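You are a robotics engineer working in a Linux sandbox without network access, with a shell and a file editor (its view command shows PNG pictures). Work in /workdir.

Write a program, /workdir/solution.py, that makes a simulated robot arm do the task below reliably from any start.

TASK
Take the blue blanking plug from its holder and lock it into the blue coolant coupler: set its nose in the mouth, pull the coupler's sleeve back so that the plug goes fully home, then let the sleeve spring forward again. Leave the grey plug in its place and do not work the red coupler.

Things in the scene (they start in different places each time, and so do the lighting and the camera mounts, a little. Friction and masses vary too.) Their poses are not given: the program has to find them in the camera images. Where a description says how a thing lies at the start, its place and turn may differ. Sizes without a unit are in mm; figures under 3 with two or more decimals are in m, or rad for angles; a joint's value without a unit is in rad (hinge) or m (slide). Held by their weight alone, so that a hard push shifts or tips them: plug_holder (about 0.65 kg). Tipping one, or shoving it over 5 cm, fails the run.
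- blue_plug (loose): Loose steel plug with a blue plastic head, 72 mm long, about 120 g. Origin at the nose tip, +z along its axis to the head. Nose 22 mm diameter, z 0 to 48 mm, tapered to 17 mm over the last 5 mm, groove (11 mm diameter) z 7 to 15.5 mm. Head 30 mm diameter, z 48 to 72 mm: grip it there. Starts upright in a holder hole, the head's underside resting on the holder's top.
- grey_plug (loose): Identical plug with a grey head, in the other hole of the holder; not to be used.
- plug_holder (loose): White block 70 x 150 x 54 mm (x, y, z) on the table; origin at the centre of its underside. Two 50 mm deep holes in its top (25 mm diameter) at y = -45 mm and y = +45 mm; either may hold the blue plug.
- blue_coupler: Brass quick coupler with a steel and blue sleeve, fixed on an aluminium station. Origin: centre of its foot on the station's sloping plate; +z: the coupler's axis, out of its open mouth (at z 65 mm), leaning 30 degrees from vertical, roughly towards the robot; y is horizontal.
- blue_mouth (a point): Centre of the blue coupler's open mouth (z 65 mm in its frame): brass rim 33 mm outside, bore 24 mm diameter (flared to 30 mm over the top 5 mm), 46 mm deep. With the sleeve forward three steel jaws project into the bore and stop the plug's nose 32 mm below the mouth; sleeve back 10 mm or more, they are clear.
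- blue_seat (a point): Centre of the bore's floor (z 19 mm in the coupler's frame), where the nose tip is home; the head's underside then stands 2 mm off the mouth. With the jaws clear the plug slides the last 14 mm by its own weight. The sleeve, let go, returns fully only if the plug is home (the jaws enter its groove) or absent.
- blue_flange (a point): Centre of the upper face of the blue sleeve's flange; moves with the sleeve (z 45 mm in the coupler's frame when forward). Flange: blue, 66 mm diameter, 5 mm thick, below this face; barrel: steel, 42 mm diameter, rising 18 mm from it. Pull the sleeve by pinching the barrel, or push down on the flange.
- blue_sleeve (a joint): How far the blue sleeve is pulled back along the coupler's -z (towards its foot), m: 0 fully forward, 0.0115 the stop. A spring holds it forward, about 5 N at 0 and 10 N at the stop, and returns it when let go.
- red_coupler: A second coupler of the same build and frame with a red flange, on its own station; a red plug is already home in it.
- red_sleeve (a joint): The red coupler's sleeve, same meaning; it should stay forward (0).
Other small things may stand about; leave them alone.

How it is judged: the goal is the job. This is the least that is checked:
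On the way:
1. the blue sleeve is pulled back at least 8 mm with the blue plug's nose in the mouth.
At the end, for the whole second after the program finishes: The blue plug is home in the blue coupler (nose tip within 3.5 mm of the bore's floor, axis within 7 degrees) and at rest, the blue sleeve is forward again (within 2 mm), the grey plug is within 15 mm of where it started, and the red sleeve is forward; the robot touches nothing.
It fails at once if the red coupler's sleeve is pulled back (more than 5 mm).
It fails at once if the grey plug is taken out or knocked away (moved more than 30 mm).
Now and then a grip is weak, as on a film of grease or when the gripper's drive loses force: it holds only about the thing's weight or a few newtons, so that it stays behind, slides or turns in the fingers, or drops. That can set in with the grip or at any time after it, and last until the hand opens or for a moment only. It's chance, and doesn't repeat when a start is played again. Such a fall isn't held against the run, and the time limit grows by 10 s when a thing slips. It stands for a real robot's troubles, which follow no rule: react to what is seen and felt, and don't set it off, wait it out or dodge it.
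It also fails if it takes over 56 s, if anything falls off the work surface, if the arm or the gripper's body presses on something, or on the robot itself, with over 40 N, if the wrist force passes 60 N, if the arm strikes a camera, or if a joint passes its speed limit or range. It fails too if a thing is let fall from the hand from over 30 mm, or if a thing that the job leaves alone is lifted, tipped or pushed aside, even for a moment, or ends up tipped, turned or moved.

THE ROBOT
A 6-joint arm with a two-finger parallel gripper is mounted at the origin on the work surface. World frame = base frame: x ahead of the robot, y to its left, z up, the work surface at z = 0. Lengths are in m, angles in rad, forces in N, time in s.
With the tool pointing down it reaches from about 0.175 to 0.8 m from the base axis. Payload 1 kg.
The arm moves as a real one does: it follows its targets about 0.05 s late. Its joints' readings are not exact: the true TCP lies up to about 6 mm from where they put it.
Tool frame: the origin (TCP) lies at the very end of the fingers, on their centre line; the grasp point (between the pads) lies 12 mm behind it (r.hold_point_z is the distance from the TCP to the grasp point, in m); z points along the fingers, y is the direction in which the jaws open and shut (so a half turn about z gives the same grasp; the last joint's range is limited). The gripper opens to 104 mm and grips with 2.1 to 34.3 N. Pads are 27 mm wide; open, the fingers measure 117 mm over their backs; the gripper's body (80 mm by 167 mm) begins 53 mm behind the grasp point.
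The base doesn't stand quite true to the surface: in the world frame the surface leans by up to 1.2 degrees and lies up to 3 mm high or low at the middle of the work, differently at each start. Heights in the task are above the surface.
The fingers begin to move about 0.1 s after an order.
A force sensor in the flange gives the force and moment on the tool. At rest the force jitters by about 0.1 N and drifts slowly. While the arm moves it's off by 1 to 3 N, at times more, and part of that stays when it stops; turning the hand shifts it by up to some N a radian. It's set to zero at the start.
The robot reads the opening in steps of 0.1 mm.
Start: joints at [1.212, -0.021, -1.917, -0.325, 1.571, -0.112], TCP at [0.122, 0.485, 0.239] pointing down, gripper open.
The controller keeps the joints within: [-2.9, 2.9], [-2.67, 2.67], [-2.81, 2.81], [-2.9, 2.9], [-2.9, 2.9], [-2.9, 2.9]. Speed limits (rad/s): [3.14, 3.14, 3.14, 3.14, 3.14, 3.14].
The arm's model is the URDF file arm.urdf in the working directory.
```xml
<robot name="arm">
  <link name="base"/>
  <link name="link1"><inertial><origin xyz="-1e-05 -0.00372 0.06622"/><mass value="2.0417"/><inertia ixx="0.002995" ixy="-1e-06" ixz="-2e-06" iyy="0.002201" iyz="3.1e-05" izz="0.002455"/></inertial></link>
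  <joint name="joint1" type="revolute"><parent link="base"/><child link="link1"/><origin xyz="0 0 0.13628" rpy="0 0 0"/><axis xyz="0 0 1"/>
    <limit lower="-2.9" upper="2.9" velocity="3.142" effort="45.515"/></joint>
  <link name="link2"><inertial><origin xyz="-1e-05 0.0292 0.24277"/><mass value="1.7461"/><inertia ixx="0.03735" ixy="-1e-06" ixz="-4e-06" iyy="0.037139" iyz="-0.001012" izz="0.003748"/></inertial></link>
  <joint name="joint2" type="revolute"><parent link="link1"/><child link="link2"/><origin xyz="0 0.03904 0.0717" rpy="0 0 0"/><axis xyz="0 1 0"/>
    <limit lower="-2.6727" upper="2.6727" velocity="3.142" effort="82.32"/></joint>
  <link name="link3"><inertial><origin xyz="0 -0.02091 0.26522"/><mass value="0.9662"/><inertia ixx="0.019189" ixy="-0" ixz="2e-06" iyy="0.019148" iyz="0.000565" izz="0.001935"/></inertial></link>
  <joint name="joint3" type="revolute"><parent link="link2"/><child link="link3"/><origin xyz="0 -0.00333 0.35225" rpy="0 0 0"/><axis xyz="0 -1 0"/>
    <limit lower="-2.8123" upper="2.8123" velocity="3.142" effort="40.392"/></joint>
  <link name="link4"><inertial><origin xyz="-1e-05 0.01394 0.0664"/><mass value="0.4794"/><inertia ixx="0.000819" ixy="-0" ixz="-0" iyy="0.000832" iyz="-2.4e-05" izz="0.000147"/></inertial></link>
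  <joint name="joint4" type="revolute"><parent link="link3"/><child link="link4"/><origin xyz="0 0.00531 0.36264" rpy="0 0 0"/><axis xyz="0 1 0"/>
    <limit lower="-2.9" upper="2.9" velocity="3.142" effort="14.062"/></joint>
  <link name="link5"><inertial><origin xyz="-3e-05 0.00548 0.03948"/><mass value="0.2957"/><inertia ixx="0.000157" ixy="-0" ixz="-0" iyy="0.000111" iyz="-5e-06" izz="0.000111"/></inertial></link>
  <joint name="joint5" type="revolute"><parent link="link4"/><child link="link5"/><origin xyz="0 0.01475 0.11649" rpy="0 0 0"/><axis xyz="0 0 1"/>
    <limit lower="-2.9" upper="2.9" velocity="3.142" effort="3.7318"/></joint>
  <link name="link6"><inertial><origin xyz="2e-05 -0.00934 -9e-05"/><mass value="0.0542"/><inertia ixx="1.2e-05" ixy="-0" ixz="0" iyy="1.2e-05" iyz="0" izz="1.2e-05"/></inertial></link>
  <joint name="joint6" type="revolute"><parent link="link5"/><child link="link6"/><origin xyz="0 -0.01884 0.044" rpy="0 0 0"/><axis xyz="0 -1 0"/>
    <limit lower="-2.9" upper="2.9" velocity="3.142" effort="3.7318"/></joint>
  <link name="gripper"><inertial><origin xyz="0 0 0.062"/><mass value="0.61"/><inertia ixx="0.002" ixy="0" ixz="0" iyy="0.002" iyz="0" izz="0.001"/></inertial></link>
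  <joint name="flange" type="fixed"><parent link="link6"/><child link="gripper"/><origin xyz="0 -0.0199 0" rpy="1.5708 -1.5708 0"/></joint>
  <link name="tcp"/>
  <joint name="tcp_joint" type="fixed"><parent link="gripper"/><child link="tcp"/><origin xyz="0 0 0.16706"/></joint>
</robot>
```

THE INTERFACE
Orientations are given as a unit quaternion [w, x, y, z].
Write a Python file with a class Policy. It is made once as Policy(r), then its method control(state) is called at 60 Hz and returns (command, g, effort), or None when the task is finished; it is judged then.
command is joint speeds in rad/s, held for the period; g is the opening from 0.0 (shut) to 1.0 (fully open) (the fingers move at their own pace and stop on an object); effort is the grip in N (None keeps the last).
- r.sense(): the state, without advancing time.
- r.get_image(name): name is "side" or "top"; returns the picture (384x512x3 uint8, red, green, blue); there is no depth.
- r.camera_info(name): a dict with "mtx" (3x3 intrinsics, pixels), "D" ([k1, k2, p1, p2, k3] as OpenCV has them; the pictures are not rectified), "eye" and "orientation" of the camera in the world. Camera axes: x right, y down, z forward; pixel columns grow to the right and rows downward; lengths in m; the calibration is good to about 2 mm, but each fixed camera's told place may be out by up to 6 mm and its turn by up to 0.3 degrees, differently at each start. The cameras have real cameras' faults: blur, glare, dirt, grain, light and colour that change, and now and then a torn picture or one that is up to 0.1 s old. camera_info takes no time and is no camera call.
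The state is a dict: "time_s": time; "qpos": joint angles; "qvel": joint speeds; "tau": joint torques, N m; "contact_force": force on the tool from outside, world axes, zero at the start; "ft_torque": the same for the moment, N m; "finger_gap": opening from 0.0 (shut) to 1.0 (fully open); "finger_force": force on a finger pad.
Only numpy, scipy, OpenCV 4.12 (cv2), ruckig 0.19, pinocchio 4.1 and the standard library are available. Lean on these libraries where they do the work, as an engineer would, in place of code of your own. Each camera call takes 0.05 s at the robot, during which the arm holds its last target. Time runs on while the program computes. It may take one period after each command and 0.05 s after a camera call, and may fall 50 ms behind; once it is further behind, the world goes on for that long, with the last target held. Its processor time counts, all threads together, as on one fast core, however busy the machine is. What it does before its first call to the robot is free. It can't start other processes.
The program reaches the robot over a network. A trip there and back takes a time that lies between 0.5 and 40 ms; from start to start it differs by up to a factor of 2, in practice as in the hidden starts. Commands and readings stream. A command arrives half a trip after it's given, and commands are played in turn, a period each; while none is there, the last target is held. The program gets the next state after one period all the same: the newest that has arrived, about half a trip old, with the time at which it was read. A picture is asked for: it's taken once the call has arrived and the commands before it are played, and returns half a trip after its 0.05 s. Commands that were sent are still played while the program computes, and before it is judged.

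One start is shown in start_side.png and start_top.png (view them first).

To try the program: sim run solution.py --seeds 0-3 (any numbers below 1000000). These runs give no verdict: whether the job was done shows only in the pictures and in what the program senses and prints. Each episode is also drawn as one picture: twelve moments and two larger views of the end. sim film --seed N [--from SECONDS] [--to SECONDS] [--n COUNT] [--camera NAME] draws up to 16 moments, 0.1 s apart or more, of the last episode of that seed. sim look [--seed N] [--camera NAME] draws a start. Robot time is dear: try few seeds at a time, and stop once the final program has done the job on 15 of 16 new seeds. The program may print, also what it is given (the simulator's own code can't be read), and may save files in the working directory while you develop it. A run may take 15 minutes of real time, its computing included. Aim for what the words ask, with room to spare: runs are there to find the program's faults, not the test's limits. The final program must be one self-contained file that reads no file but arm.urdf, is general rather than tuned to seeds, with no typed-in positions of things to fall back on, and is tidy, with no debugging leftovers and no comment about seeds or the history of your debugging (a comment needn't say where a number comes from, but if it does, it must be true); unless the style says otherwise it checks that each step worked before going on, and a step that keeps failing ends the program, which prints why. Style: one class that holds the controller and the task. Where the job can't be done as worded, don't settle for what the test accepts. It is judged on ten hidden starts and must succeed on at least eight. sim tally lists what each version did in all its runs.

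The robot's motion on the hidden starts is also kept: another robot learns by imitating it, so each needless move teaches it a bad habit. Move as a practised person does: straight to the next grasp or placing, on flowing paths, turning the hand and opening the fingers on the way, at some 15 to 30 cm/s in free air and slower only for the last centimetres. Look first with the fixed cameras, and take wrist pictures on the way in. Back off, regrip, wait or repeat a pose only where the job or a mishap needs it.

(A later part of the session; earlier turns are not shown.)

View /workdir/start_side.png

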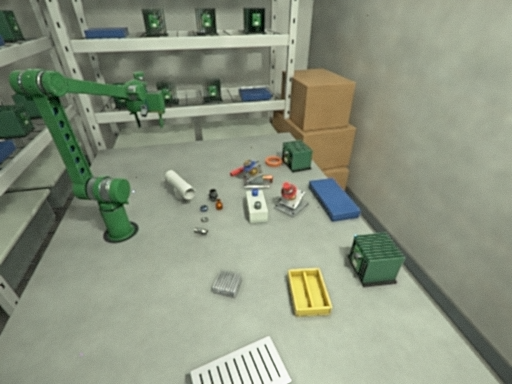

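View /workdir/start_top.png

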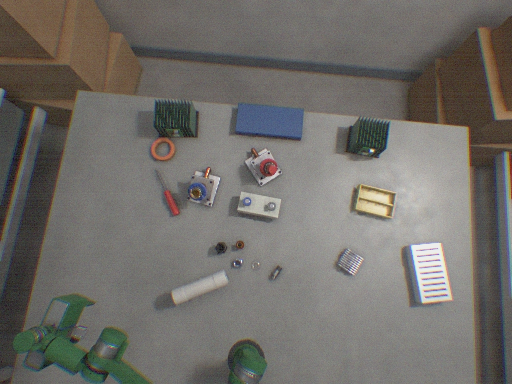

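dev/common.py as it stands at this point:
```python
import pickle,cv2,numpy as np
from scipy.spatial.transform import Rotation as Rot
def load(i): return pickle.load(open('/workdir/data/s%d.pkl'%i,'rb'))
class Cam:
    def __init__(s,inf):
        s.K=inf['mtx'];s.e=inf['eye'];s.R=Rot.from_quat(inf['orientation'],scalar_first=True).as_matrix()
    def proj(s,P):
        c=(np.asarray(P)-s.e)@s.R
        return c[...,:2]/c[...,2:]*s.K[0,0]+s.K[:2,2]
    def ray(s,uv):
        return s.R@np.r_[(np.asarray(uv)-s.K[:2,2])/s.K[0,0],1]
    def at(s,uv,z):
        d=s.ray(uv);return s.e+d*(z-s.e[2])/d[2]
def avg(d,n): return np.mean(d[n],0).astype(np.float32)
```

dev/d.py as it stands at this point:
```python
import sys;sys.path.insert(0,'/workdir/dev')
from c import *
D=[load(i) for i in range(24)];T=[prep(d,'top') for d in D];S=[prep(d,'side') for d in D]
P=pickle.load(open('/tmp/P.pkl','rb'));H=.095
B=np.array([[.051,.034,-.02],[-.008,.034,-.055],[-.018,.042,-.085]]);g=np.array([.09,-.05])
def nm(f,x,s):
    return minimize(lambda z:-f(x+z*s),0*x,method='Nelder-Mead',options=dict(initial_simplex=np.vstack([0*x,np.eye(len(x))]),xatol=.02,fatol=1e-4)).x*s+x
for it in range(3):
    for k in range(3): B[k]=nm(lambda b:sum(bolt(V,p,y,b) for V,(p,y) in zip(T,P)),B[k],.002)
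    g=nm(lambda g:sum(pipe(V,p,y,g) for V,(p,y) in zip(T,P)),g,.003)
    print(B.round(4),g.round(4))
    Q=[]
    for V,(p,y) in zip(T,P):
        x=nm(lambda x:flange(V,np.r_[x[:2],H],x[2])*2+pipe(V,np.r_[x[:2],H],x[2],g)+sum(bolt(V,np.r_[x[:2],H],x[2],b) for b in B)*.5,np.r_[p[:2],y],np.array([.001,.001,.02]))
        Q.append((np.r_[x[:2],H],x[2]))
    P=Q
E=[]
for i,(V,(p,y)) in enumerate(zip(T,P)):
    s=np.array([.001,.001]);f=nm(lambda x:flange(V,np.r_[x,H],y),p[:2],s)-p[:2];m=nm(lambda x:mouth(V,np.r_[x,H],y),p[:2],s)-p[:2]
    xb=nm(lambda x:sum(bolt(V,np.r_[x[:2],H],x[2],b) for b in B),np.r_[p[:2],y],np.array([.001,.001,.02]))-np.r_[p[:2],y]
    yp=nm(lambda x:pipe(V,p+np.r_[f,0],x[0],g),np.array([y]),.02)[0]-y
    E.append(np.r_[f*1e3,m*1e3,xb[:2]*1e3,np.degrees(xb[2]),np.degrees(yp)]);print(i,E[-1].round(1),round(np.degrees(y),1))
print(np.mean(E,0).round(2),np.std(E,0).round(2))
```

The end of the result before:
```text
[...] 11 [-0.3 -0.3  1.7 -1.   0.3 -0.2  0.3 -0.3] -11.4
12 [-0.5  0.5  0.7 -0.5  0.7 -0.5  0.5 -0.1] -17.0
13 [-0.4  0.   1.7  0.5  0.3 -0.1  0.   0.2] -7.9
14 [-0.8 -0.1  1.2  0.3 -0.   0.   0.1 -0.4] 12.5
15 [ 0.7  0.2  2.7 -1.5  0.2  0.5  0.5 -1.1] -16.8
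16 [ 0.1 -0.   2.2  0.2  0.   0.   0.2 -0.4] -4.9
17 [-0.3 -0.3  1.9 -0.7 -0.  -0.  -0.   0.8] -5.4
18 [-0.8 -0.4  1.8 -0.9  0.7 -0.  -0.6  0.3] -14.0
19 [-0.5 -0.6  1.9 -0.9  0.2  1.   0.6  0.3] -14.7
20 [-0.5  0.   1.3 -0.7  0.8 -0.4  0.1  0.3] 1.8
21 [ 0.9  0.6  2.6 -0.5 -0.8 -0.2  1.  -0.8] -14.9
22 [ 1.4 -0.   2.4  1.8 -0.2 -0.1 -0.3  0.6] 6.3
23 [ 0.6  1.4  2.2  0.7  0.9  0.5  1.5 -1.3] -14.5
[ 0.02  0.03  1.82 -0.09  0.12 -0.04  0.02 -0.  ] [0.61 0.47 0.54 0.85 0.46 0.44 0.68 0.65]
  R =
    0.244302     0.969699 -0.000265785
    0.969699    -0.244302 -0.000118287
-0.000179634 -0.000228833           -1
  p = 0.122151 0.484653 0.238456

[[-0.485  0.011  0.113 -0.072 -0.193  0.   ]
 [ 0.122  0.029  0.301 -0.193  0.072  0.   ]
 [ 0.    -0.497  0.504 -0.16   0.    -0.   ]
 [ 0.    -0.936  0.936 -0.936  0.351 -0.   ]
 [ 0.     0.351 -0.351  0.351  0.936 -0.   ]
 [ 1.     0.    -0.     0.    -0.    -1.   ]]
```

```bash
cd /workdir; cat > solution.py <<'E'
import cv2
import numpy as np
import pinocchio as pin
from ruckig import InputParameter, Ruckig, Trajectory
from scipy.ndimage import map_coordinates
from scipy.optimize import minimize
from scipy.spatial.transform import Rotation

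DT = 1 / 60
UP = np.array([0.0, 0.0, 1.0])
FULL_GAP = 0.104
BODY = (0.040, 0.0835, 0.0645)
HOLDER_TOP, HEAD_TOP = 0.054, 0.078
NOSE, HEAD_DIA = 0.048, 0.030
LEAN = np.radians(30)
MOUTH, JAWS, STROKE = 0.020, -0.012, 0.0115
FLANGE_HEIGHT = 0.095
PIPE = np.array([0.092, 0.0, -0.054])
BOLTS = np.array([[x, s * y, z] for s in (1, -1) for x, y, z in
                  ((0.0489, 0.034, -0.0115), (-0.0095, 0.034, -0.0475), (-0.0199, 0.042, -0.080))])
LENS_SCALE = {"top": (1.006, 1.0, 0.993), "side": (1.0, 1.0, 1.0)}
ANGLES = np.linspace(0, 2 * np.pi, 32, endpoint=False)
CIRCLE = np.c_[np.cos(ANGLES), np.sin(ANGLES), np.zeros(32)]


class Failure(Exception):
    pass


def unit(v):
    return v / np.linalg.norm(v)


def turn(axes, angles):
    return Rotation.from_euler(axes, angles).as_matrix()


class Policy:
    def __init__(self, r):
        self.r = r
        self.model = pin.buildModelFromUrdf("arm.urdf")
        self.data = self.model.createData()
        self.frame = self.model.getFrameId("tcp")
        self.task = self.run()
        self.phase = ''

    def control(self, state):
        self.state = state
        try:
            return next(self.task, None)
        except Failure as why:
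            print("stopped:", why)
            return None

    # ---- seeing
    def look(self, name="top", count=4):
        info = self.r.camera_info(name)
        shots = [self.r.get_image(name).astype(np.float32) for _ in range(count)]
        image = (sum(shots) - np.max(shots, 0) - np.min(shots, 0)) / (count - 2)
        self.K, self.eye = info["mtx"], info["eye"]
        self.view = Rotation.from_quat(info["orientation"], scalar_first=True).as_matrix()
        h, w = image.shape[:2]
        colours = []
        for channel, s in zip(cv2.split(image), LENS_SCALE[name]):
            warp = np.c_[s * np.eye(2), (1 - s) * self.K[:2, 2]]
            channel = cv2.warpAffine(channel, warp, (w, h), flags=cv2.INTER_CUBIC | cv2.WARP_INVERSE_MAP)
            colours.append(channel / np.median(channel[h // 4:3 * h // 4:3, w // 4:3 * w // 4:3]))
        red, green, blue = colours
        self.maps = {"blue": blue - (red + green) / 2, "copper": red - blue,
                     "red": red - green - 2 * np.maximum(green - blue, 0), "light": (red + green + blue) / 3}

    def sample(self, name, points):
        c = (points - self.eye) @ self.view @ self.K.T
        return map_coordinates(self.maps[name], [c[..., 1] / c[..., 2], c[..., 0] / c[..., 2]], order=1, mode="nearest")

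    def plan_view(self, name, height, step=0.003):
        x, y = np.meshgrid(np.arange(0.1, 0.85, step), np.arange(-0.6, 0.6, step), indexing="ij")
        grid = np.stack([x, y, np.full_like(x, height)], -1)
        to_image = self.K @ self.view.T @ np.c_[[0, step, 0], [step, 0, 0], grid[0, 0] - self.eye]
        return grid, cv2.warpPerspective(self.maps[name], to_image, x.shape[::-1], flags=cv2.INTER_LINEAR | cv2.WARP_INVERSE_MAP)

    def find_ring(self, name, height, radius, outside, hollow, keep=None, step=0.003):
        grid, plan = self.plan_view(name, height, step)
        plan = cv2.GaussianBlur(plan, (0, 0), 0.7)

        def shifted(offset):
            return cv2.warpAffine(plan, np.c_[np.eye(2), offset[1::-1] / step], plan.shape[::-1], flags=cv2.INTER_LINEAR | cv2.WARP_INVERSE_MAP)
        spokes = np.array([shifted(c * radius) - np.maximum(shifted(c * outside), 0) for c in CIRCLE[::4]])
        score = (spokes.mean(0) + spokes.min(0)) / 2 - hollow * np.maximum(plan, 0)
        if keep is not None:
            score[~keep(grid)] = 0
        best = np.unravel_index(score.argmax(), score.shape)
        self.dbg = (score, best)
        return grid[best], score[best]

    @staticmethod
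    def climb(score, start, steps):
        n = len(start)
        fit = minimize(lambda z: -score(start + z * steps), np.zeros(n), method="Nelder-Mead",
                       options={"initial_simplex": np.vstack([np.zeros(n), np.eye(n)]), "xatol": 0.05, "fatol": 1e-3, "maxfev": 120})
        return start + fit.x * steps

    def rim(self, centre, axes, radius):
        ring = CIRCLE @ axes.T
        inner, outer = self.sample("blue", centre + np.array([ring * (radius - 0.003), ring * (radius + 0.003)]))
        return np.mean(inner - outer)

    def station_score(self, pose):
        centre, heading = np.r_[pose[:2], FLANGE_HEIGHT], pin.rpy.rpyToMatrix(0, 0, pose[2])
        axes = pin.rpy.rpyToMatrix(0, -LEAN, pose[2])
        strip = np.array([[[u, v, 0] for u in (-0.012, -0.004, 0.004, 0.012)] for v in (-0.01, -0.003, 0, 0.003, 0.01)])
        pipe = self.sample("copper", centre + (PIPE + strip) @ heading.T).mean(1) @ [-0.5, 0.25, 0.5, 0.25, -0.5]
        spots = self.sample("light", centre + (BOLTS[:, None] + np.vstack([np.zeros(3), 0.007 * CIRCLE[::4]])) @ heading.T)
        bolts = np.mean(1 - spots[:, 0] / spots[:, 1:].mean(1))
        return 2 * self.rim(centre - 0.002 * axes[:, 2], axes, 0.033) + pipe + 1.5 * bolts

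    def find_things(self):
        self.look()
        centre, s1 = self.find_ring("blue", FLANGE_HEIGHT, 0.026, 0.041, 1.0)
        headings = np.arctan2(centre[1], centre[0]) + np.arange(-1.2, 1.2, 0.05)
        heading = max(headings, key=lambda a: self.station_score(np.r_[centre[:2], a]))
        pose = self.climb(self.station_score, np.r_[centre[:2], heading], np.array([0.002, 0.002, 0.03]))
        self.flange, self.heading = np.r_[pose[:2], FLANGE_HEIGHT], pose[2]
        self.axis = turn("ZY", [self.heading, -LEAN])[:, 2]
        self.red, s2 = self.find_ring("red", FLANGE_HEIGHT, 0.026, 0.041, -0.3)
        head, s3 = self.find_ring("blue", HEAD_TOP - 0.003, 0.0115, 0.022, 0.3, lambda g: np.linalg.norm(g - self.flange, axis=-1) > 0.06)
        xy = self.climb(lambda x: self.rim(np.r_[x, head[2]], np.eye(3), 0.015), head[:2], 0.0015)
        self.plug = np.r_[xy, HOLDER_TOP]
        self.scores = (s1, s2, s3, self.station_score(pose))

    # ---- moving
    def forward(self, q):
        pin.framesForwardKinematics(self.model, self.data, q)
        pose = self.data.oMf[self.frame]
        return pose.translation.copy(), pose.rotation.copy()

    def step(self):
        q = self.q.copy()
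        for _ in range(3):
            p, R = self.forward(q)
            J = pin.computeFrameJacobian(self.model, self.data, q, self.frame, pin.LOCAL_WORLD_ALIGNED)
            error = np.r_[self.p - p, pin.log3(self.R @ R.T)]
            q += J.T @ np.linalg.solve(J @ J.T + 1e-5 * np.eye(6), error)
        speed = (np.clip(q, self.model.lowerPositionLimit + 0.05, self.model.upperPositionLimit - 0.05) - self.q) / DT
        speed /= max(1, np.abs(speed).max() / 2.2)
        self.q = self.q + speed * DT
        yield speed, self.opening / FULL_GAP, self.effort
        self.tcp = self.forward(self.state["qpos"])[0]
        self.gap = self.state["finger_gap"] * FULL_GAP
        self.raw = 0.5 * self.raw + 0.5 * self.state["contact_force"]
        self.force = self.raw - self.bias

    def wait(self, seconds):
        for _ in range(round(seconds / DT)):
            yield from self.step()

    def travel(self, points, R=None, span=(0, 1), speed=0.28, end_speed=0.0, blend=0.06):
        points = [self.p, *points]
        path = [points[0]]
        u = np.linspace(0, 1, 40)[:, None]
        for a, b, c in zip(points, points[1:], points[2:]):
            enter = b + unit(a - b) * min(blend, 0.5 * np.linalg.norm(a - b))
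            leave = b + unit(c - b) * min(blend, 0.5 * np.linalg.norm(c - b))
            path.extend((1 - u) ** 2 * enter + 2 * u * (1 - u) * b + u ** 2 * leave)
        path = np.array(path + [points[-1]])
        length = np.r_[0, np.cumsum(np.linalg.norm(np.diff(path, axis=0), axis=1))]
        goal, timing = InputParameter(1), Trajectory(1)
        goal.target_position, goal.target_velocity = [length[-1]], [end_speed]
        goal.max_velocity, goal.max_acceleration, goal.max_jerk = [speed], [0.9], [6.0]
        Ruckig(1).calculate(goal, timing)
        R0 = self.R
        swing = pin.log3((R0 if R is None else R) @ R0.T)
        count = int(np.ceil(timing.duration / DT))
        for t in np.arange(1, count + 1) / count:
            s = timing.at_time(t * timing.duration)[0][0]
            self.p = np.array([np.interp(s, length, x) for x in path.T])
            k = np.clip((t - span[0]) / (span[1] - span[0]), 0, 1)
            self.R = pin.exp3(swing * k * k * (3 - 2 * k)) @ R0
            yield from self.step()

    def press(self, direction, speed, distance, limit, give=0.0):
        start, held = self.p.copy(), 0
        while (self.p - start) @ direction < distance:
            load = -self.force @ direction
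            side = self.force + load * direction
            size = np.linalg.norm(side)
            v = direction * speed * np.clip(1 - load / limit, -0.5, 1) + give * side * max(0, 1 - 0.7 / max(size, 1e-6))
            held = held + 1 if load > 0.7 * limit else 0
            if held > 6:
                return True
            self.p = self.p + v * DT
            yield from self.step()
        return False

    def close(self, width, speed=0.04):
        self.bias = self.raw.copy()
        y = self.R[:, 1]
        for i in range(150):
            self.opening = max(self.opening - speed * DT, 0)
            if self.gap < width + 0.001:
                self.opening = 0
            f = (self.raw - self.bias) @ y
            self.p = self.p + y * np.clip(0.006 * np.sign(f) * max(abs(f) - 0.4, 0), -0.03, 0.03) * DT
            yield from self.step()
            if self.opening == 0:
                break
        yield from self.wait(0.3)

    def run(self):
        self.q = self.state["qpos"].copy()
        self.p, self.R = self.forward(self.q)
        self.raw, self.bias = np.zeros(3), np.zeros(3)
        self.opening, self.effort = 0.060, 34.0
        self.find_things()
        print(self.flange, np.degrees(self.heading), self.plug, self.scores, self.r.sense()['time_s'])
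        hand = turn("Z", self.heading) @ np.array([[0, 1, 0], [1, 0, 0], [0, 0, -1.0]])
        self.phase = 'reach'
        yield from self.travel([self.plug + 0.13 * UP, self.plug + 0.014 * UP], hand, (0, 0.8), end_speed=0.03)
        self.bias = self.raw.copy()
        self.phase = 'touch'
        yield from self.press(-UP, 0.03, 0.03, 5)
        z = self.tcp[2]
        self.phase = 'off'
        yield from self.travel([np.r_[self.p[:2], z + 0.0015]])
        yield from self.wait(0.2)
        self.phase = 'close'
        yield from self.close(HEAD_DIA)
        shift = self.p - self.plug
        print('shift', shift * 1000, hand.T @ shift * 1000, self.gap)
        lean = pin.exp3(unit(np.cross(UP, self.axis)) * LEAN)
        mouth = self.flange + shift + (MOUTH + NOSE) * self.axis
        self.phase = 'carry'
        yield from self.travel([self.p + 0.15 * UP, mouth + 0.05 * self.axis, mouth + 0.012 * self.axis], lean @ hand, (0.25, 0.8), end_speed=0.03)
        self.bias = self.raw.copy()
        self.phase = 'insert'
        hit = yield from self.press(-self.axis, 0.03, 0.06, 8, 0.003)
        print('insert', hit, self.R.T @ (self.tcp - mouth) * 1000)
        self.opening = 0.056
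        self.phase = 'open'
        yield from self.wait(0.4)
        if (mouth - self.tcp) @ self.axis > 0.02:
            self.phase = 'down'
            yield from self.travel([self.p - 0.030 * self.axis], speed=0.1)
            yield from self.wait(0.1)
            self.phase = 'pinch'
            yield from self.close(0.042)
            self.phase = 'pull'
            a = self.tcp
            hit = yield from self.press(-self.axis, 0.04, 0.02, 22, 0.002)
            print('pull', hit, self.R.T @ (self.tcp - a) * 1000, self.gap)
            self.phase = 'hold'
            yield from self.wait(0.3)
            self.phase = 'return'
            yield from self.press(self.axis, 0.03, 0.02, 3, 0.002)
            self.opening = 0.06
            self.phase = 'open2'
            yield from self.wait(0.3)
        self.phase = 'leave'
        yield from self.travel([self.p + 0.08 * self.axis])
        yield from self.wait(0.2)
E
cat > dev/t.py <<'E'
import sys,time;sys.path.insert(0,'/workdir/dev');sys.path.insert(0,'/workdir')
from common import *
import solution
class R:
    def __init__(s,d): s.d=d;s.i=0
    def camera_info(s,n): return s.d['info'][n]
    def get_image(s,n): s.i+=1;return s.d[n][s.i%5]
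P=pickle.load(open('/tmp/P.pkl','rb'))
cv2.setNumThreads(1)
for i in range(24):
    p=solution.Policy(R(load(i)));t=time.process_time();p.find_things();t=time.process_time()-t
    sc,b=p.dbg;sc=sc.copy();sc[max(b[0]-8,0):b[0]+8,b[1]-8:b[1]+8]=0
    print(i,((p.flange-P[i][0])*1e3).round(1)[:2],round(np.degrees(p.heading),1),p.plug.round(3)[:2],p.red.round(3)[:2],np.round(p.scores,2),'2nd',sc.max().round(2),'d',*[int(1e3*np.linalg.norm((a-b)[:2])) for a,b in((p.plug,p.red),(p.plug,p.flange),(p.red,p.flange))],round(t,2))
E
python dev/t.py
cat > dev/mk.py <<'E'
import sys
src=open('/workdir/solution.py').read()
extra=open(sys.argv[1]).read() if len(sys.argv)>1 else ''
open('/workdir/dev/logged.py','w').write(src+'''
import pickle,time
_P=Policy
class Policy(_P):
    def control(s,st):
        if not hasattr(s,'log'): s.log=[];s.shots=[]
        out=super().control(st)
        g=s.task;names=[]
        while g is not None and getattr(g,'gi_frame',None) is not None:
            names.append(g.gi_code.co_name);g=g.gi_yieldfrom
        s.log.append(dict(st=st,p=s.p.copy(),R=s.R.copy(),q=s.q.copy(),tcp=s.forward(st['qpos'])[0],bias=s.bias.copy(),op=s.opening,ph=getattr(s,'phase','') or '/'.join(names[1:-1])))
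        if out is None:
            import os
            n='/workdir/logs/%d.pkl'%len(os.listdir('/workdir/logs'));pickle.dump(s.log,open(n,'wb'));print(n)
        return out
'''+extra)
E
cat > dev/show.py <<'E'
import sys,pickle,numpy as np
np.set_printoptions(suppress=True,linewidth=200,precision=1,floatmode='fixed',sign=' ')
L=pickle.load(open('/workdir/logs/%s.pkl'%sys.argv[1],'rb'));a,b,k=float(sys.argv[2]),float(sys.argv[3]),int(sys.argv[4])
p0=None
for l in L[::k]:
    s=l['st']
    if a<=s['time_s']<=b:
        R=l['R']
        if p0 is None:p0=l['p']
        f=lambda v,n=1:' '.join('%6.*f'%(n,x) for x in v)
        print('%5.2f %-14s p'%(s['time_s'],l['ph'][-14:]),f(R.T@(l['p']-p0)*1e3),'| lag',f(R.T@(l['p']-l['tcp'])*1e3),'| F',f(R.T@s['contact_force']),'| M',f(R.T@s['ft_torque'],2),'| g %5.1f %5.1f ff %4.1f'%(l['op']*1e3,s['finger_gap']*104,s['finger_force']))
E
mkdir -p logs
```

```text
0 [-0.3  0.7] 16.6 [0.489 0.022] [0.541 0.255] [0.27 0.61 0.33 1.57] 2nd 0.08 d 238 206 405 0.07
1 [1.1 0.1] -17.6 [ 0.539 -0.052] [ 0.616 -0.201] [0.16 0.62 0.21 1.11] 2nd 0.08 d 167 268 423 0.06
2 [-0.2 -0.7] -14.5 [0.553 0.012] [ 0.667 -0.06 ] [0.23 0.56 0.31 1.64] 2nd 0.08 d 134 159 186 0.07
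3 [0.1 0.6] 3.7 [0.519 0.018] [0.658 0.228] [0.11 0.43 0.18 1.65] 2nd 0.07 d 251 124 366 0.07
4 [-0.   0.2] -7.5 [ 0.45  -0.073] [0.658 0.18 ] [0.29 0.53 0.26 1.77] 2nd 0.06 d 327 119 244 0.07
5 [-0.8 -0.5] -15.7 [0.496 0.049] [ 0.61  -0.084] [0.21 0.59 0.27 1.44] 2nd 0.06 d 174 233 345 0.07
6 [0.2 0.6] -5.4 [0.557 0.076] [ 0.562 -0.201] [0.19 0.56 0.24 1.46] 2nd 0.11 d 277 141 417 0.06
7 [-0.2  0.5] -8.5 [ 0.503 -0.006] [0.652 0.162] [0.19 0.65 0.25 1.8 ] 2nd 0.07 d 224 114 266 0.07
8 [-0.5  0.2] 9.8 [ 0.512 -0.166] [ 0.64  -0.261] [0.2  0.66 0.22 1.62] 2nd 0.06 d 159 236 340 0.06
9 [-0.4  0. ] 10.4 [ 0.57  -0.055] [0.592 0.183] [0.23 0.47 0.22 1.49] 2nd 0.08 d 238 112 289 0.07
10 [-0.1 -1. ] -13.2 [0.426 0.066] [ 0.538 -0.246] [0.22 0.46 0.27 1.16] 2nd 0.05 d 331 259 372 0.06
11 [0.3 0.4] -11.5 [0.575 0.008] [0.622 0.285] [0.24 0.54 0.26 1.8 ] 2nd 0.06 d 280 130 390 0.06
12 [ 0.1 -0.7] -16.9 [0.46  0.124] [ 0.502 -0.174] [0.21 0.34 0.2  1.09] 2nd 0.04 d 300 153 300 0.06
13 [ 0.3 -0.1] -8.0 [ 0.577 -0.051] [0.607 0.183] [0.24 0.44 0.25 1.52] 2nd 0.07 d 236 125 282 0.07
14 [0.7 0. ] 12.6 [0.429 0.065] [0.601 0.171] [0.12 0.55 0.25 1.46] 2nd 0.02 d 201 268 209 0.07
15 [-0.5 -0.2] -17.4 [0.603 0.136] [ 0.598 -0.123] [0.13 0.54 0.31 1.57] 2nd 0.09 d 259 130 389 0.07
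16 [-0.6 -0. ] -4.7 [ 0.507 -0.038] [0.622 0.159] [0.26 0.62 0.29 1.81] 2nd 0.07 d 227 209 385 0.06
17 [0.4 0.3] -5.5 [ 0.418 -0.035] [ 0.484 -0.201] [0.22 0.65 0.28 1.53] 2nd 0.08 d 178 261 364 0.07
18 [0.7 0.7] -13.9 [0.426 0.07 ] [0.553 0.111] [0.25 0.54 0.24 1.29] 2nd 0.07 d 133 314 330 0.07
19 [0.2 0.5] -14.8 [0.51  0.105] [0.517 0.264] [0.24 0.56 0.24 1.73] 2nd 0.08 d 158 285 424 0.07
20 [ 0.1 -0.1] 2.1 [ 0.538 -0.132] [0.535 0.144] [0.19 0.57 0.31 1.23] 2nd 0.08 d 275 183 440 0.08
21 [-0.7 -0.4] -15.3 [ 0.627 -0.013] [ 0.67  -0.153] [0.14 0.58 0.22 1.77] 2nd 0.1 d 146 253 395 0.07
22 [-1.1 -0. ] 6.5 [0.607 0.082] [0.574 0.192] [0.21 0.61 0.31 1.81] 2nd 0.04 d 114 264 376 0.06
23 [-0.9 -1.4] -14.7 [0.604 0.026] [ 0.646 -0.234] [0.16 0.45 0.24 1.85] 2nd 0.08 d 263 173 429 0.06
```

```bash
cd /workdir; python dev/mk.py; time sim run dev/logged.py --seeds 0; python dev/show.py 0 0 30 4
```

```text
seed 0: ran (10.72 s)
  peaks (forces smoothed over 0.04 s; joint_speed as a share of its limit): {'wrist_N': 8.34, 'joint_speed': 0.35}
  printed:
    [0.54657446 0.21656141 0.095     ] -17.564366718195004 [ 0.53899609 -0.05179102  0.054     ] (np.float32(0.15597357), np.float32(0.6195292), np.float32(0.2075869), np.float64(1.1058833077549934)) 0.2
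    shift [-1.22184526  0.38675596  2.86293412] [-1.20046032e-16 -1.28159510e+00 -2.86293412e+00] 0.029402506265664156
    insert True [-9.27524355e-01  1.86647970e-03 -6.24707799e+00]
    /workdir/logs/0.pkl
seed 0 drawn, picture: /workdir/pics/film_25_0.png
1 run
 0.00 reach          p    0.0    0.0    0.0 | lag   -0.0    0.0    0.0 | F    0.0    0.0    0.0 | M  -0.00   0.00  -0.00 | g  60.0 104.0 ff  0.0
 0.27 reach          p   -0.4    0.5    0.0 | lag   -0.3    0.5    0.1 | F   -0.1    0.0    0.1 | M  -0.00   0.01   0.01 | g  60.0 104.0 ff  0.0
 0.33 reach          p   -2.1    2.6    0.3 | lag   -2.1    2.2    0.9 | F    0.1   -0.7    0.2 | M   0.02  -0.02  -0.01 | g  60.0 100.7 ff  0.0
 0.40 reach          p   -6.0    7.8    0.8 | lag   -5.0    4.7    2.4 | F    0.4   -1.4   -0.7 | M   0.04   0.04   0.00 | g  60.0  86.3 ff  0.0
 0.47 reach          p  -12.5   16.0    1.6 | lag   -7.3    7.4    2.7 | F    0.7   -1.1    0.2 | M   0.06   0.03   0.01 | g  60.0  69.0 ff  0.0
 0.53 reach          p  -21.3   27.4    2.8 | lag   -9.3    9.9    2.7 | F    1.4   -1.3    1.7 | M   0.03   0.04  -0.00 | g  60.0  62.3 ff  0.0
 0.60 reach          p  -31.8   41.1    4.2 | lag  -10.8   11.9    2.8 | F    0.1   -1.7    0.0 | M   0.04   0.02  -0.01 | g  60.0  60.5 ff  0.0
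 0.67 reach          p  -43.1   55.9    5.7 | lag  -11.5   12.6    2.9 | F    1.0   -0.9   -0.6 | M   0.02   0.00  -0.00 | g  60.0  60.2 ff  0.0
 0.73 reach          p  -54.3   70.7    7.1 | lag  -11.5   12.5    2.9 | F   -0.7   -1.4    0.2 | M   0.01   0.02  -0.00 | g  60.0  60.1 ff  0.0
 0.80 reach          p  -65.5   85.5    8.6 | lag  -11.4   12.5    2.9 | F    0.5   -1.2    0.8 | M   0.02   0.01   0.00 | g  60.0  60.1 ff  0.0
 0.87 reach          p  -76.7  100.4   10.1 | lag  -11.3   12.4    2.9 | F   -0.5   -0.6    0.8 | M   0.03   0.01  -0.00 | g  60.0  60.1 ff  0.0
 0.93 reach          p  -87.7  115.4   11.6 | lag  -11.3   12.4    3.0 | F   -0.2   -0.5    1.6 | M   0.01   0.01   0.00 | g  60.0  60.1 ff  0.0
 1.00 reach          p  -98.7  130.4   13.1 | lag  -11.3   12.3    3.1 | F    0.7   -0.3    0.9 | M   0.02   0.00   0.00 | g  60.0  60.1 ff  0.0
 1.07 reach          p -109.7  145.5   14.5 | lag  -11.3   12.3    3.2 | F    1.8   -1.1   -0.0 | M   0.02   0.00   0.00 | g  60.0  60.1 ff  0.0
 1.13 reach          p -120.5  160.6   16.0 | lag  -11.2   12.3    3.2 | F    1.3    0.0    0.4 | M   0.01   0.02   0.00 | g  60.0  60.1 ff  0.0
 1.20 reach          p -131.3  175.8   17.5 | lag  -11.1   12.3    3.2 | F    1.8    0.4    0.6 | M   0.01   0.02  -0.00 | g  60.0  60.1 ff  0.0
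 1.27 reach          p -142.0  191.0   19.0 | lag  -10.9   12.4    3.1 | F    0.5   -0.9    0.1 | M   0.02   0.01   0.00 | g  60.0  60.1 ff  0.0
 1.33 reach          p -152.6  206.3   20.4 | lag  -10.7   12.4    3.0 | F    0.3   -1.8    0.5 | M   0.02   0.01   0.00 | g  60.0  60.1 ff  0.0
 1.40 reach          p -163.1  221.7   21.9 | lag  -10.6   12.4    3.0 | F    2.1   -0.8    0.7 | M   0.02   0.02   0.01 | g  60.0  60.1 ff  0.0
 1.47 reach          p -173.6  237.1   23.4 | lag  -10.5   12.5    3.0 | F    0.4   -0.1    0.4 | M   0.01   0.02  -0.01 | g  60.0  60.1 ff  0.0
 1.53 reach          p -184.0  252.5   24.8 | lag  -10.4   12.5    3.0 | F    0.9   -1.5    0.6 | M   0.03   0.00  -0.00 | g  60.0  60.1 ff  0.0
 1.60 reach          p -194.3  268.0   26.3 | lag  -10.3   12.5    3.3 | F    1.5   -0.6   -0.2 | M   0.02   0.02   0.00 | g  60.0  60.1 ff  0.0
 1.67 reach          p -204.5  283.6   27.8 | lag  -10.3   12.5    3.8 | F   -0.1    0.6   -0.2 | M   0.02   0.01   0.02 | g  60.0  60.1 ff  0.0
 1.73 reach          p -214.7  299.2   29.2 | lag  -10.1   12.6    3.7 | F    1.6    0.6   -0.2 | M   0.00   0.00   0.01 | g  60.0  60.1 ff  0.0
 1.80 reach          p -224.9  314.8   30.7 | lag   -9.5   13.3    2.6 | F    0.6   -1.3    0.6 | M   0.01  -0.01  -0.00 | g  60.0  60.1 ff  0.0
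 1.87 reach          p -235.0  330.5   32.1 | lag   -9.2   13.6    2.1 | F    0.4    0.4    0.1 | M   0.02   0.01  -0.00 | g  60.0  60.1 ff  0.0
 1.93 reach          p -245.0  346.2   33.6 | lag   -9.2   13.7    2.0 | F    0.9    0.9   -0.5 | M   0.02   0.01   0.01 | g  60.0  60.1 ff  0.0
 2.00 reach          p -255.0  361.9   35.1 | lag   -9.1   13.7    2.1 | F    0.2   -0.1   -0.2 | M   0.02   0.02   0.01 | g  60.0  60.1 ff  0.0
 2.07 reach          p -265.0  377.6   36.5 | lag   -9.0   13.8    2.1 | F   -0.3    0.2    0.6 | M   0.02   0.01  -0.01 | g  60.0  60.1 ff  0.0
 2.13 reach          p -275.0  393.3   38.0 | lag   -9.0   13.8    2.1 | F    0.5   -0.8   -0.6 | M   0.00   0.01  -0.00 | g  60.0  60.1 ff  0.0
 2.20 reach          p -285.0  409.1   39.4 | lag   -8.9   13.9    2.2 | F   -0.4   -1.5   -0.1 | M   0.01   0.03   0.01 | g  60.0  60.1 ff  0.0
 2.27 reach          p -295.0  424.8   40.9 | lag   -8.8   13.9    2.2 | F    1.0   -0.7   -0.8 | M   0.02  -0.00  -0.00 | g  60.0  60.1 ff  0.0
 2.33 reach          p -305.0  440.5   42.3 | lag   -8.8   13.9    2.2 | F    2.1   -0.2   -0.1 | M   0.01   0.01   0.01 | g  60.0  60.1 ff  0.0
 2.40 reach          p -315.0  456.2   43.8 | lag   -8.7   14.0    2.3 | F    0.3   -0.1    1.0 | M   0.00  -0.00   0.00 | g  60.0  60.1 ff  0.0
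 2.47 reach          p -325.1  471.8   45.3 | lag   -8.7   14.0    2.3 | F    0.8   -0.3   -0.1 | M  -0.00   0.02   0.00 | g  60.0  60.1 ff  0.0
 2.53 reach          p -335.3  487.4   46.7 | lag   -8.6   14.1    2.3 | F   -0.7   -2.6   -0.4 | M   0.02   0.01   0.01 | g  60.0  60.1 ff  0.0
 2.60 reach          p -345.5  503.0   48.2 | lag   -8.6   14.1    2.4 | F   -0.8   -0.3    0.3 | M  -0.01   0.01   0.00 | g  60.0  60.1 ff  0.0
 2.67 reach          p -355.8  518.4   50.0 | lag   -8.5   14.1    2.8 | F    0.5   -0.2    0.4 | M   0.00   0.01  -0.01 | g  60.0  60.1 ff  0.0
 2.73 reach          p -365.9  533.3   54.8 | lag   -8.2   13.4    5.9 | F    1.5    0.5    1.4 | M  -0.00  -0.01   0.00 | g  60.0  60.1 ff  0.0
 2.80 reach          p -374.8  546.3   64.5 | lag   -7.1   11.2   11.1 | F    0.5    1.1    0.6 | M  -0.02  -0.01   0.00 | g  60.0  60.1 ff  0.0
 2.87 reach          p -381.1  555.5   79.4 | lag   -3.6    7.1   16.4 | F   -0.5    0.9   -1.5 | M  -0.03   0.01   0.00 | g  60.0  60.1 ff  0.0
 2.93 reach          p -384.1  559.9   97.2 | lag    1.7    2.3   19.3 | F    0.6    0.4   -0.3 | M  -0.01   0.00   0.01 | g  60.0  60.1 ff  0.0
 3.00 reach          p -384.7  560.8  115.7 | lag    3.7   -1.8   20.7 | F   -2.3    0.6   -1.3 | M  -0.06  -0.01   0.00 | g  60.0  60.1 ff  0.0
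 3.07 reach          p -384.7  560.8  133.1 | lag    4.1   -2.5   19.4 | F    0.6    0.1   -0.6 | M  -0.03  -0.01  -0.01 | g  60.0  60.1 ff  0.0
 3.13 reach          p -384.7  560.8  147.6 | lag    3.5   -2.1   16.1 | F   -0.2    0.1    0.1 | M  -0.02  -0.02  -0.01 | g  60.0  60.1 ff  0.0
 3.20 reach          p -384.7  560.8  158.1 | lag    2.7   -1.5   12.0 | F   -0.8    0.0    0.4 | M  -0.01  -0.01   0.01 | g  60.0  60.1 ff  0.0
 3.27 reach          p -384.7  560.8  164.6 | lag    1.6   -1.2    8.2 | F    0.3    0.6   -0.5 | M   0.00   0.01   0.00 | g  60.0  60.1 ff  0.0
 3.33 reach          p -384.7  560.8  168.1 | lag    2.0   -1.4    5.3 | F   -0.3    0.5    0.5 | M   0.01  -0.01  -0.00 | g  60.0  60.1 ff  0.0
 3.40 touch          p -384.7  560.8  170.2 | lag    2.0   -1.7    4.1 | F   -0.4   -0.1   -0.5 | M   0.01  -0.01  -0.00 | g  60.0  60.1 ff  0.0
 3.47 touch          p -384.7  560.8  172.1 | lag    1.5   -1.9    4.0 | F    0.1   -0.2   -0.4 | M   0.01  -0.01   0.00 | g  60.0  60.1 ff  0.0
 3.53 touch          p -384.7  560.8  174.0 | lag    1.5   -2.0    3.9 | F    0.7    0.4    0.2 | M  -0.00   0.03   0.01 | g  60.0  60.1 ff  0.0
 3.60 touch          p -384.7  560.8  176.0 | lag    1.4   -1.8    3.7 | F    0.5   -0.3    0.3 | M  -0.01   0.04   0.00 | g  60.0  60.1 ff  0.0
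 3.67 touch          p -384.7  560.8  178.0 | lag    1.4   -1.7    3.4 | F    0.0    0.1   -0.1 | M   0.00   0.00   0.01 | g  60.0  60.1 ff  0.0
 3.73 touch          p -384.7  560.8  180.0 | lag    1.4   -1.6    3.1 | F    0.2    0.3   -0.1 | M  -0.01   0.02   0.00 | g  60.0  60.1 ff  0.0
 3.80 touch          p -384.7  560.8  181.9 | lag    1.4   -1.5    2.9 | F   -0.0    0.5   -0.6 | M  -0.02  -0.00   0.01 | g  60.0  60.1 ff  0.0
 3.87 touch          p -384.7  560.8  183.8 | lag    1.5   -1.4    2.7 | F    0.1    0.4   -0.2 | M  -0.01  -0.00   0.01 | g  60.0  60.1 ff  0.0
 3.93 touch          p -384.7  560.8  184.8 | lag    1.4   -1.7    2.4 | F   -0.7   -6.0   -8.8 | M   1.35  -0.12  -0.07 | g  60.0  60.1 ff  4.5
 4.00 touch          p -384.7  560.8  183.8 | lag    1.4   -2.2    1.5 | F   -0.6   -3.7   -8.1 | M   0.92  -0.10  -0.05 | g  60.0  60.1 ff  3.9
 4.07 off            p -384.7  560.8  183.6 | lag    1.4   -2.2    1.3 | F   -0.4   -2.4   -7.2 | M   0.66  -0.07  -0.03 | g  60.0  60.1 ff  3.3
 4.13 off            p -384.7  560.8  182.3 | lag    1.4   -2.1    0.1 | F   -0.5    0.8   -3.8 | M   0.03  -0.02  -0.01 | g  60.0  60.1 ff  1.7
 4.20 off            p -384.7  560.8  181.1 | lag    1.6   -1.3   -1.2 | F    0.3    1.2   -1.1 | M  -0.10   0.04  -0.00 | g  60.0  60.1 ff  0.3
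 4.27 off            p -384.7  560.8  180.8 | lag    1.5   -0.6   -1.1 | F   -0.1    0.8   -0.1 | M  -0.03  -0.00   0.00 | g  60.0  60.1 ff  0.0
 4.33 off            p -384.7  560.8  180.8 | lag    1.4   -0.5   -0.8 | F    0.1    0.4    0.2 | M  -0.02   0.00  -0.00 | g  60.0  60.1 ff  0.0
 4.40 off            p -384.7  560.8  180.8 | lag    1.4   -0.5   -0.6 | F    0.1    0.1    0.2 | M  -0.02  -0.01   0.01 | g  60.0  60.1 ff  0.0
 4.47 off            p -384.7  560.8  180.8 | lag    1.4   -0.6   -0.4 | F    0.2    0.3    0.6 | M  -0.02  -0.01   0.00 | g  60.0  60.1 ff  0.0
 4.53 close          p -384.7  560.8  180.8 | lag    1.3   -0.6   -0.1 | F    0.2    0.4    0.5 | M  -0.02  -0.00   0.01 | g  57.3  60.1 ff  0.0
 4.60 close          p -384.7  560.8  180.8 | lag    1.4   -0.7    0.0 | F    0.2    0.5    0.3 | M  -0.02   0.01   0.00 | g  54.7  59.8 ff  0.0
 4.67 close          p -384.7  560.8  180.8 | lag    1.3   -0.7    0.1 | F   -0.2    0.4    0.5 | M  -0.02  -0.01  -0.00 | g  52.0  58.0 ff  0.0
 4.73 close          p -384.7  560.8  180.8 | lag    1.3   -0.7    0.2 | F   -0.0    0.4    0.2 | M  -0.01  -0.02  -0.00 | g  49.3  55.5 ff  0.0
 4.80 close          p -384.7  560.8  180.8 | lag    1.3   -0.8    0.3 | F    0.1    0.3    0.5 | M   0.00  -0.01   0.00 | g  46.7  53.0 ff  0.0
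 4.87 close          p -384.7  560.8  180.8 | lag    1.3   -1.0    0.5 | F   -0.1    0.3    0.2 | M  -0.02  -0.01  -0.00 | g  44.0  50.3 ff  0.0
 4.93 close          p -384.7  560.8  180.8 | lag    1.3   -1.1    0.6 | F    0.3    0.3    0.3 | M  -0.01   0.00   0.00 | g  41.3  47.5 ff  0.0
 5.00 close          p -384.7  560.8  180.8 | lag    1.3   -1.1    0.7 | F    0.1    0.1    0.3 | M  -0.01  -0.00   0.01 | g  38.7  44.9 ff  0.0
 5.07 close          p -384.7  560.8  180.8 | lag    1.3   -1.2    0.8 | F   -0.1    0.2    0.5 | M  -0.01   0.00  -0.00 | g  36.0  42.2 ff  0.0
 5.13 close          p -384.7  560.7  180.8 | lag    1.3   -1.2    0.7 | F   -0.1   -0.4    0.6 | M   0.07   0.00   0.00 | g  33.3  39.6 ff  0.1
 5.20 close          p -384.7  560.5  180.8 | lag    1.2   -1.2    0.7 | F   -0.5   -2.6   -1.0 | M   0.53  -0.00  -0.01 | g  30.7  36.9 ff  1.2
 5.27 close          p -384.7  560.0  180.8 | lag    1.1   -1.6    0.8 | F   -0.2   -1.3    0.3 | M   0.34   0.01   0.01 | g  28.0  34.3 ff  0.9
 5.33 close          p -384.7  559.6  180.8 | lag    1.1   -1.9    1.0 | F    0.2   -1.3    0.6 | M   0.27   0.02  -0.01 | g  25.3  31.6 ff  0.8
 5.40 close          p -384.7  559.5  180.8 | lag    1.1   -1.7    1.0 | F    0.5   -0.1    1.9 | M   0.01   0.03   0.01 | g   0.0  29.4 ff 34.0
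 5.47 close          p -384.7  559.5  180.8 | lag    1.2   -1.7    1.0 | F    0.2    0.3    1.6 | M  -0.02   0.01   0.00 | g   0.0  29.4 ff 34.0
 5.53 close          p -384.7  559.5  180.8 | lag    1.2   -1.7    1.0 | F    0.0    0.5    1.7 | M  -0.02   0.00   0.01 | g   0.0  29.4 ff 34.0
 5.60 close          p -384.7  559.5  180.8 | lag    1.2   -1.6    1.0 | F   -0.1    0.3    1.6 | M  -0.02   0.01   0.01 | g   0.0  29.4 ff 34.0
 5.67 carry          p -384.7  559.5  180.8 | lag    1.2   -1.6    1.0 | F    0.1    0.5    1.3 | M  -0.02   0.01  -0.00 | g   0.0  29.4 ff 34.0
 5.73 carry          p -384.7  559.5  180.3 | lag    1.2   -1.5    0.4 | F    0.0    0.7    1.3 | M  -0.02  -0.01   0.01 | g   0.0  29.4 ff 34.0
 5.80 carry          p -384.7  559.5  177.5 | lag    1.2   -1.3   -1.8 | F    0.2    0.7    2.0 | M  -0.03   0.01   0.01 | g   0.0  29.4 ff 34.0
 5.87 carry          p -384.7  559.5  171.0 | lag    1.3   -0.4   -6.0 | F   -0.3    1.0    2.3 | M  -0.04   0.00   0.00 | g   0.0  29.4 ff 34.0
 5.93 carry          p -384.7  559.5  160.6 | lag    1.5    0.8  -10.8 | F    0.8    1.1    2.2 | M  -0.01  -0.01   0.00 | g   0.0  29.4 ff 34.0
 6.00 carry          p -384.7  559.5  146.2 | lag    1.5    0.8  -14.5 | F    1.3    1.4    2.0 | M  -0.06   0.01   0.01 | g   0.0  29.4 ff 34.0
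 6.07 carry          p -384.7  559.5  128.8 | lag    1.5    0.6  -17.2 | F    1.1    0.0    2.0 | M  -0.05   0.01   0.01 | g   0.0  29.4 ff 34.0
 6.13 carry          p -384.7  559.5  110.3 | lag    1.4    0.3  -18.1 | F   -0.5   -0.6    2.2 | M  -0.01  -0.01  -0.01 | g   0.0  29.4 ff 34.0
 6.20 carry          p -384.7  559.2   93.4 | lag    1.4   -0.0  -17.8 | F   -0.1    0.1    1.4 | M  -0.02   0.01   0.01 | g   0.0  29.4 ff 34.0
 6.27 carry          p -383.4  557.5   82.3 | lag    2.7   -0.9  -17.3 | F   -1.2   -0.8    1.9 | M  -0.03  -0.01   0.00 | g   0.0  29.4 ff 34.0
 6.33 carry          p -377.9  553.4   77.2 | lag    8.2   -3.0  -16.2 | F   -1.2   -0.2    0.5 | M  -0.04   0.01  -0.00 | g   0.0  29.4 ff 34.0
 6.40 carry          p -366.8  546.1   79.7 | lag   15.6   -6.4  -12.4 | F   -1.0    0.2    3.1 | M  -0.01  -0.06  -0.01 | g   0.0  29.4 ff 34.0
 6.47 carry          p -351.8  535.9   91.2 | lag   19.1  -10.0   -5.2 | F   -2.3    0.2    0.5 | M  -0.03  -0.11  -0.01 | g   0.0  29.4 ff 34.0
 6.53 carry          p -335.4  523.7  109.8 | lag   19.9  -11.6   -0.2 | F   -2.4   -0.5    0.2 | M   0.03  -0.04   0.00 | g   0.0  29.4 ff 34.0
 6.60 carry          p -318.8  509.8  131.8 | lag   18.9  -11.6    1.4 | F   -1.1    0.0    1.5 | M   0.08   0.05  -0.02 | g   0.0  29.4 ff 34.0
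 6.67 carry          p -302.2  494.7  154.0 | lag   18.0  -10.6    0.3 | F   -0.1    2.1    2.4 | M   0.15  -0.00  -0.01 | g   0.0  29.4 ff 34.0
 6.73 carry          p -285.7  478.5  175.3 | lag   16.3   -9.7   -0.5 | F   -0.4   -0.4    1.0 | M   0.21   0.07  -0.01 | g   0.0  29.4 ff 34.0
 6.80 carry          p -269.1  461.6  195.2 | lag   16.6   -9.6   -1.1 | F   -1.2   -0.2    2.2 | M   0.20  -0.02  -0.01 | g   0.0  29.4 ff 34.0
 6.87 carry          p -252.5  444.3  212.9 | lag   16.4   -9.5   -1.0 | F   -0.1    0.9    0.0 | M   0.25  -0.00  -0.01 | g   0.0  29.4 ff 34.0
 6.93 carry          p -236.0  427.2  228.0 | lag   16.3   -9.9   -0.7 | F   -0.1    0.4    0.4 | M   0.26  -0.00  -0.01 | g   0.0  29.4 ff 34.0
 7.00 carry          p -219.4  410.8  240.0 | lag   16.2   -9.8   -0.9 | F   -0.2    0.2    1.2 | M   0.29  -0.01  -0.00 | g   0.0  29.4 ff 34.0
 7.07 carry          p -202.8  395.6  248.7 | lag   16.2   -9.7   -1.2 | F   -0.7   -0.1    0.9 | M   0.34  -0.01   0.01 | g   0.0  29.4 ff 34.0
 7.13 carry          p -186.3  382.3  253.7 | lag   16.1   -9.5   -1.5 | F   -0.1   -0.3   -0.0 | M   0.34  -0.01  -0.01 | g   0.0  29.4 ff 34.0
 7.20 carry          p -169.7  371.3  255.1 | lag   16.5   -8.5   -2.0 | F   -0.5   -0.6    1.2 | M   0.36  -0.01   0.00 | g   0.0  29.4 ff 34.0
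 7.27 carry          p -153.0  362.8  253.8 | lag   16.8   -7.7   -1.4 | F    0.4   -1.6    1.5 | M   0.39  -0.02  -0.01 | g   0.0  29.4 ff 34.0
 7.33 carry          p -137.3  355.6  254.3 | lag   15.6   -7.9    1.7 | F   -0.5    0.4    1.7 | M   0.38  -0.01  -0.01 | g   0.0  29.4 ff 34.0
 7.40 carry          p -127.0  350.9  262.0 | lag   10.0   -6.1    9.0 | F    0.9   -0.1   -1.3 | M   0.40   0.05  -0.01 | g   0.0  29.4 ff 34.0
 7.47 carry          p -126.6  350.7  272.4 | lag    0.5   -1.8   11.9 | F    2.9   -1.6    0.1 | M   0.45   0.25  -0.01 | g   0.0  29.4 ff 34.0
 7.53 carry          p -126.6  350.7  278.9 | lag    0.3   -0.2    7.7 | F    1.2   -0.6    2.2 | M   0.42   0.04  -0.02 | g   0.0  29.4 ff 34.0
 7.60 carry          p -126.6  350.7  282.3 | lag    1.1   -0.1    4.1 | F    0.5   -0.7    2.4 | M   0.40   0.01  -0.01 | g   0.0  29.4 ff 34.0
 7.67 insert         p -126.6  350.7  284.5 | lag    2.0   -1.5    2.5 | F    0.4   -1.1    1.9 | M   0.37   0.01  -0.00 | g   0.0  29.4 ff 34.0
 7.73 insert         p -126.6  350.7  286.4 | lag    2.4   -2.7    2.2 | F    0.3   -0.3    1.2 | M   0.34  -0.04  -0.01 | g   0.0  29.4 ff 34.0
 7.80 insert         p -126.6  350.7  288.2 | lag    1.6   -2.4    2.4 | F    0.1   -0.8    0.3 | M   0.55  -0.14  -0.00 | g   0.0  29.4 ff 34.0
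 7.87 insert         p -126.8  350.7  289.7 | lag    0.8   -1.2    2.1 | F   -2.5   -1.7   -1.6 | M   0.81  -0.61   0.00 | g   0.0  29.4 ff 34.0
 7.93 insert         p -127.2  350.4  290.6 | lag   -0.0   -0.6    1.6 | F   -3.1   -4.2   -4.0 | M   1.28  -0.90   0.01 | g   0.0  29.4 ff 34.0
 8.00 insert         p -128.0  349.7  291.0 | lag   -0.7   -1.1    1.4 | F   -4.7   -5.3   -5.2 | M   1.53  -1.07  -0.02 | g   0.0  29.4 ff 34.0
 8.07 open           p -128.4  349.4  291.2 | lag   -0.8   -1.3    1.4 | F   -3.5   -4.1   -4.0 | M   1.24  -0.85  -0.01 | g  56.0  29.4 ff 34.0
 8.13 open           p -128.4  349.4  291.2 | lag   -0.5   -1.2    1.3 | F   -3.1   -3.5   -2.6 | M   1.16  -0.75  -0.00 | g  56.0  29.4 ff 34.0
 8.20 open           p -128.4  349.4  291.2 | lag   -1.0   -2.4    2.1 | F   -0.1    0.7   -0.8 | M   0.19  -0.01   0.04 | g  56.0  35.7 ff  0.2
 8.27 open           p -128.4  349.4  291.2 | lag   -0.8   -2.6    1.9 | F   -0.2    0.4    0.1 | M   0.24  -0.03  -0.01 | g  56.0  49.6 ff  0.1
 8.33 open           p -128.4  349.4  291.2 | lag   -0.6   -2.8    1.8 | F   -0.5    0.8   -0.1 | M   0.22   0.01   0.01 | g  56.0  54.5 ff  0.0
 8.40 open           p -128.4  349.4  291.2 | lag   -0.4   -2.9    1.7 | F   -0.1    0.5   -0.1 | M   0.23  -0.00   0.01 | g  56.0  55.6 ff  0.0
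 8.47 leave          p -128.4  349.4  291.1 | lag   -0.2   -2.9    1.5 | F   -0.0    0.3   -0.1 | M   0.24   0.00  -0.00 | g  56.0  55.9 ff  0.0
 8.53 leave          p -128.4  349.4  290.2 | lag   -0.1   -3.0    0.5 | F    0.3    0.4    0.1 | M   0.23   0.01  -0.01 | g  56.0  56.0 ff  0.0
 8.60 leave          p -128.4  349.4  286.6 | lag    0.3   -2.6   -3.1 | F   -0.0    0.5    1.1 | M   0.23   0.01  -0.01 | g  56.0  56.0 ff  0.0
 8.67 leave          p -128.4  349.4  279.1 | lag    1.6   -2.7   -7.7 | F   -0.2    0.0    2.0 | M   0.24   0.02  -0.00 | g  56.0  56.0 ff  0.0
 8.73 leave          p -128.4  349.4  268.0 | lag    3.0   -3.5  -11.8 | F    0.6    1.8    1.4 | M   0.21   0.02  -0.00 | g  56.0  56.0 ff  0.0
 8.80 leave          p -128.4  349.4  254.6 | lag    2.7   -3.5  -13.7 | F    0.6    0.8    2.1 | M   0.20  -0.01  -0.00 | g  56.0  56.0 ff  0.0
 8.87 leave          p -128.4  349.4  240.9 | lag    2.4   -3.8  -13.8 | F   -0.1   -0.8    1.7 | M   0.22   0.00   0.02 | g  56.0  56.0 ff  0.0
 8.93 leave          p -128.4  349.4  228.4 | lag    1.8   -3.9  -12.1 | F   -0.6   -0.8   -0.6 | M   0.22  -0.02   0.00 | g  56.0  56.0 ff  0.0
 9.00 leave          p -128.4  349.4  219.0 | lag    0.6   -2.8   -8.6 | F   -1.1    1.3   -0.3 | M   0.20  -0.03  -0.00 | g  56.0  56.0 ff  0.0
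 9.07 leave          p -128.4  349.4  213.5 | lag    0.7   -2.2   -5.0 | F   -0.7    0.2   -0.1 | M   0.21  -0.00   0.01 | g  56.0  56.0 ff  0.0
 9.13 leave          p -128.4  349.4  211.5 | lag    0.8   -1.9   -2.0 | F    0.0    0.9    0.2 | M   0.23  -0.00   0.01 | g  56.0  56.0 ff  0.0
 9.20 leave          p -128.4  349.4  211.2 | lag    0.9   -1.6   -0.5 | F   -0.1    0.7    0.8 | M   0.22   0.00  -0.01 | g  56.0  56.0 ff  0.0
 9.27 leave          p -128.4  349.4  211.2 | lag    1.0   -1.4   -0.4 | F    0.3    0.9    0.7 | M   0.22   0.01   0.00 | g  56.0  56.0 ff  0.0
 9.33 leave          p -128.4  349.4  211.2 | lag    1.0   -1.3   -0.4 | F    0.3    0.7    0.7 | M   0.22   0.01   0.00 | g  56.0  56.0 ff  0.0
 9.40 leave          p -128.4  349.4  211.2 | lag    1.0   -1.4   -0.3 | F    0.1    0.8    0.7 | M   0.21  -0.00  -0.00 | g  56.0  56.0 ff  0.0

real	0m18.408s
user	0m0.032s
sys	0m0.003s
```

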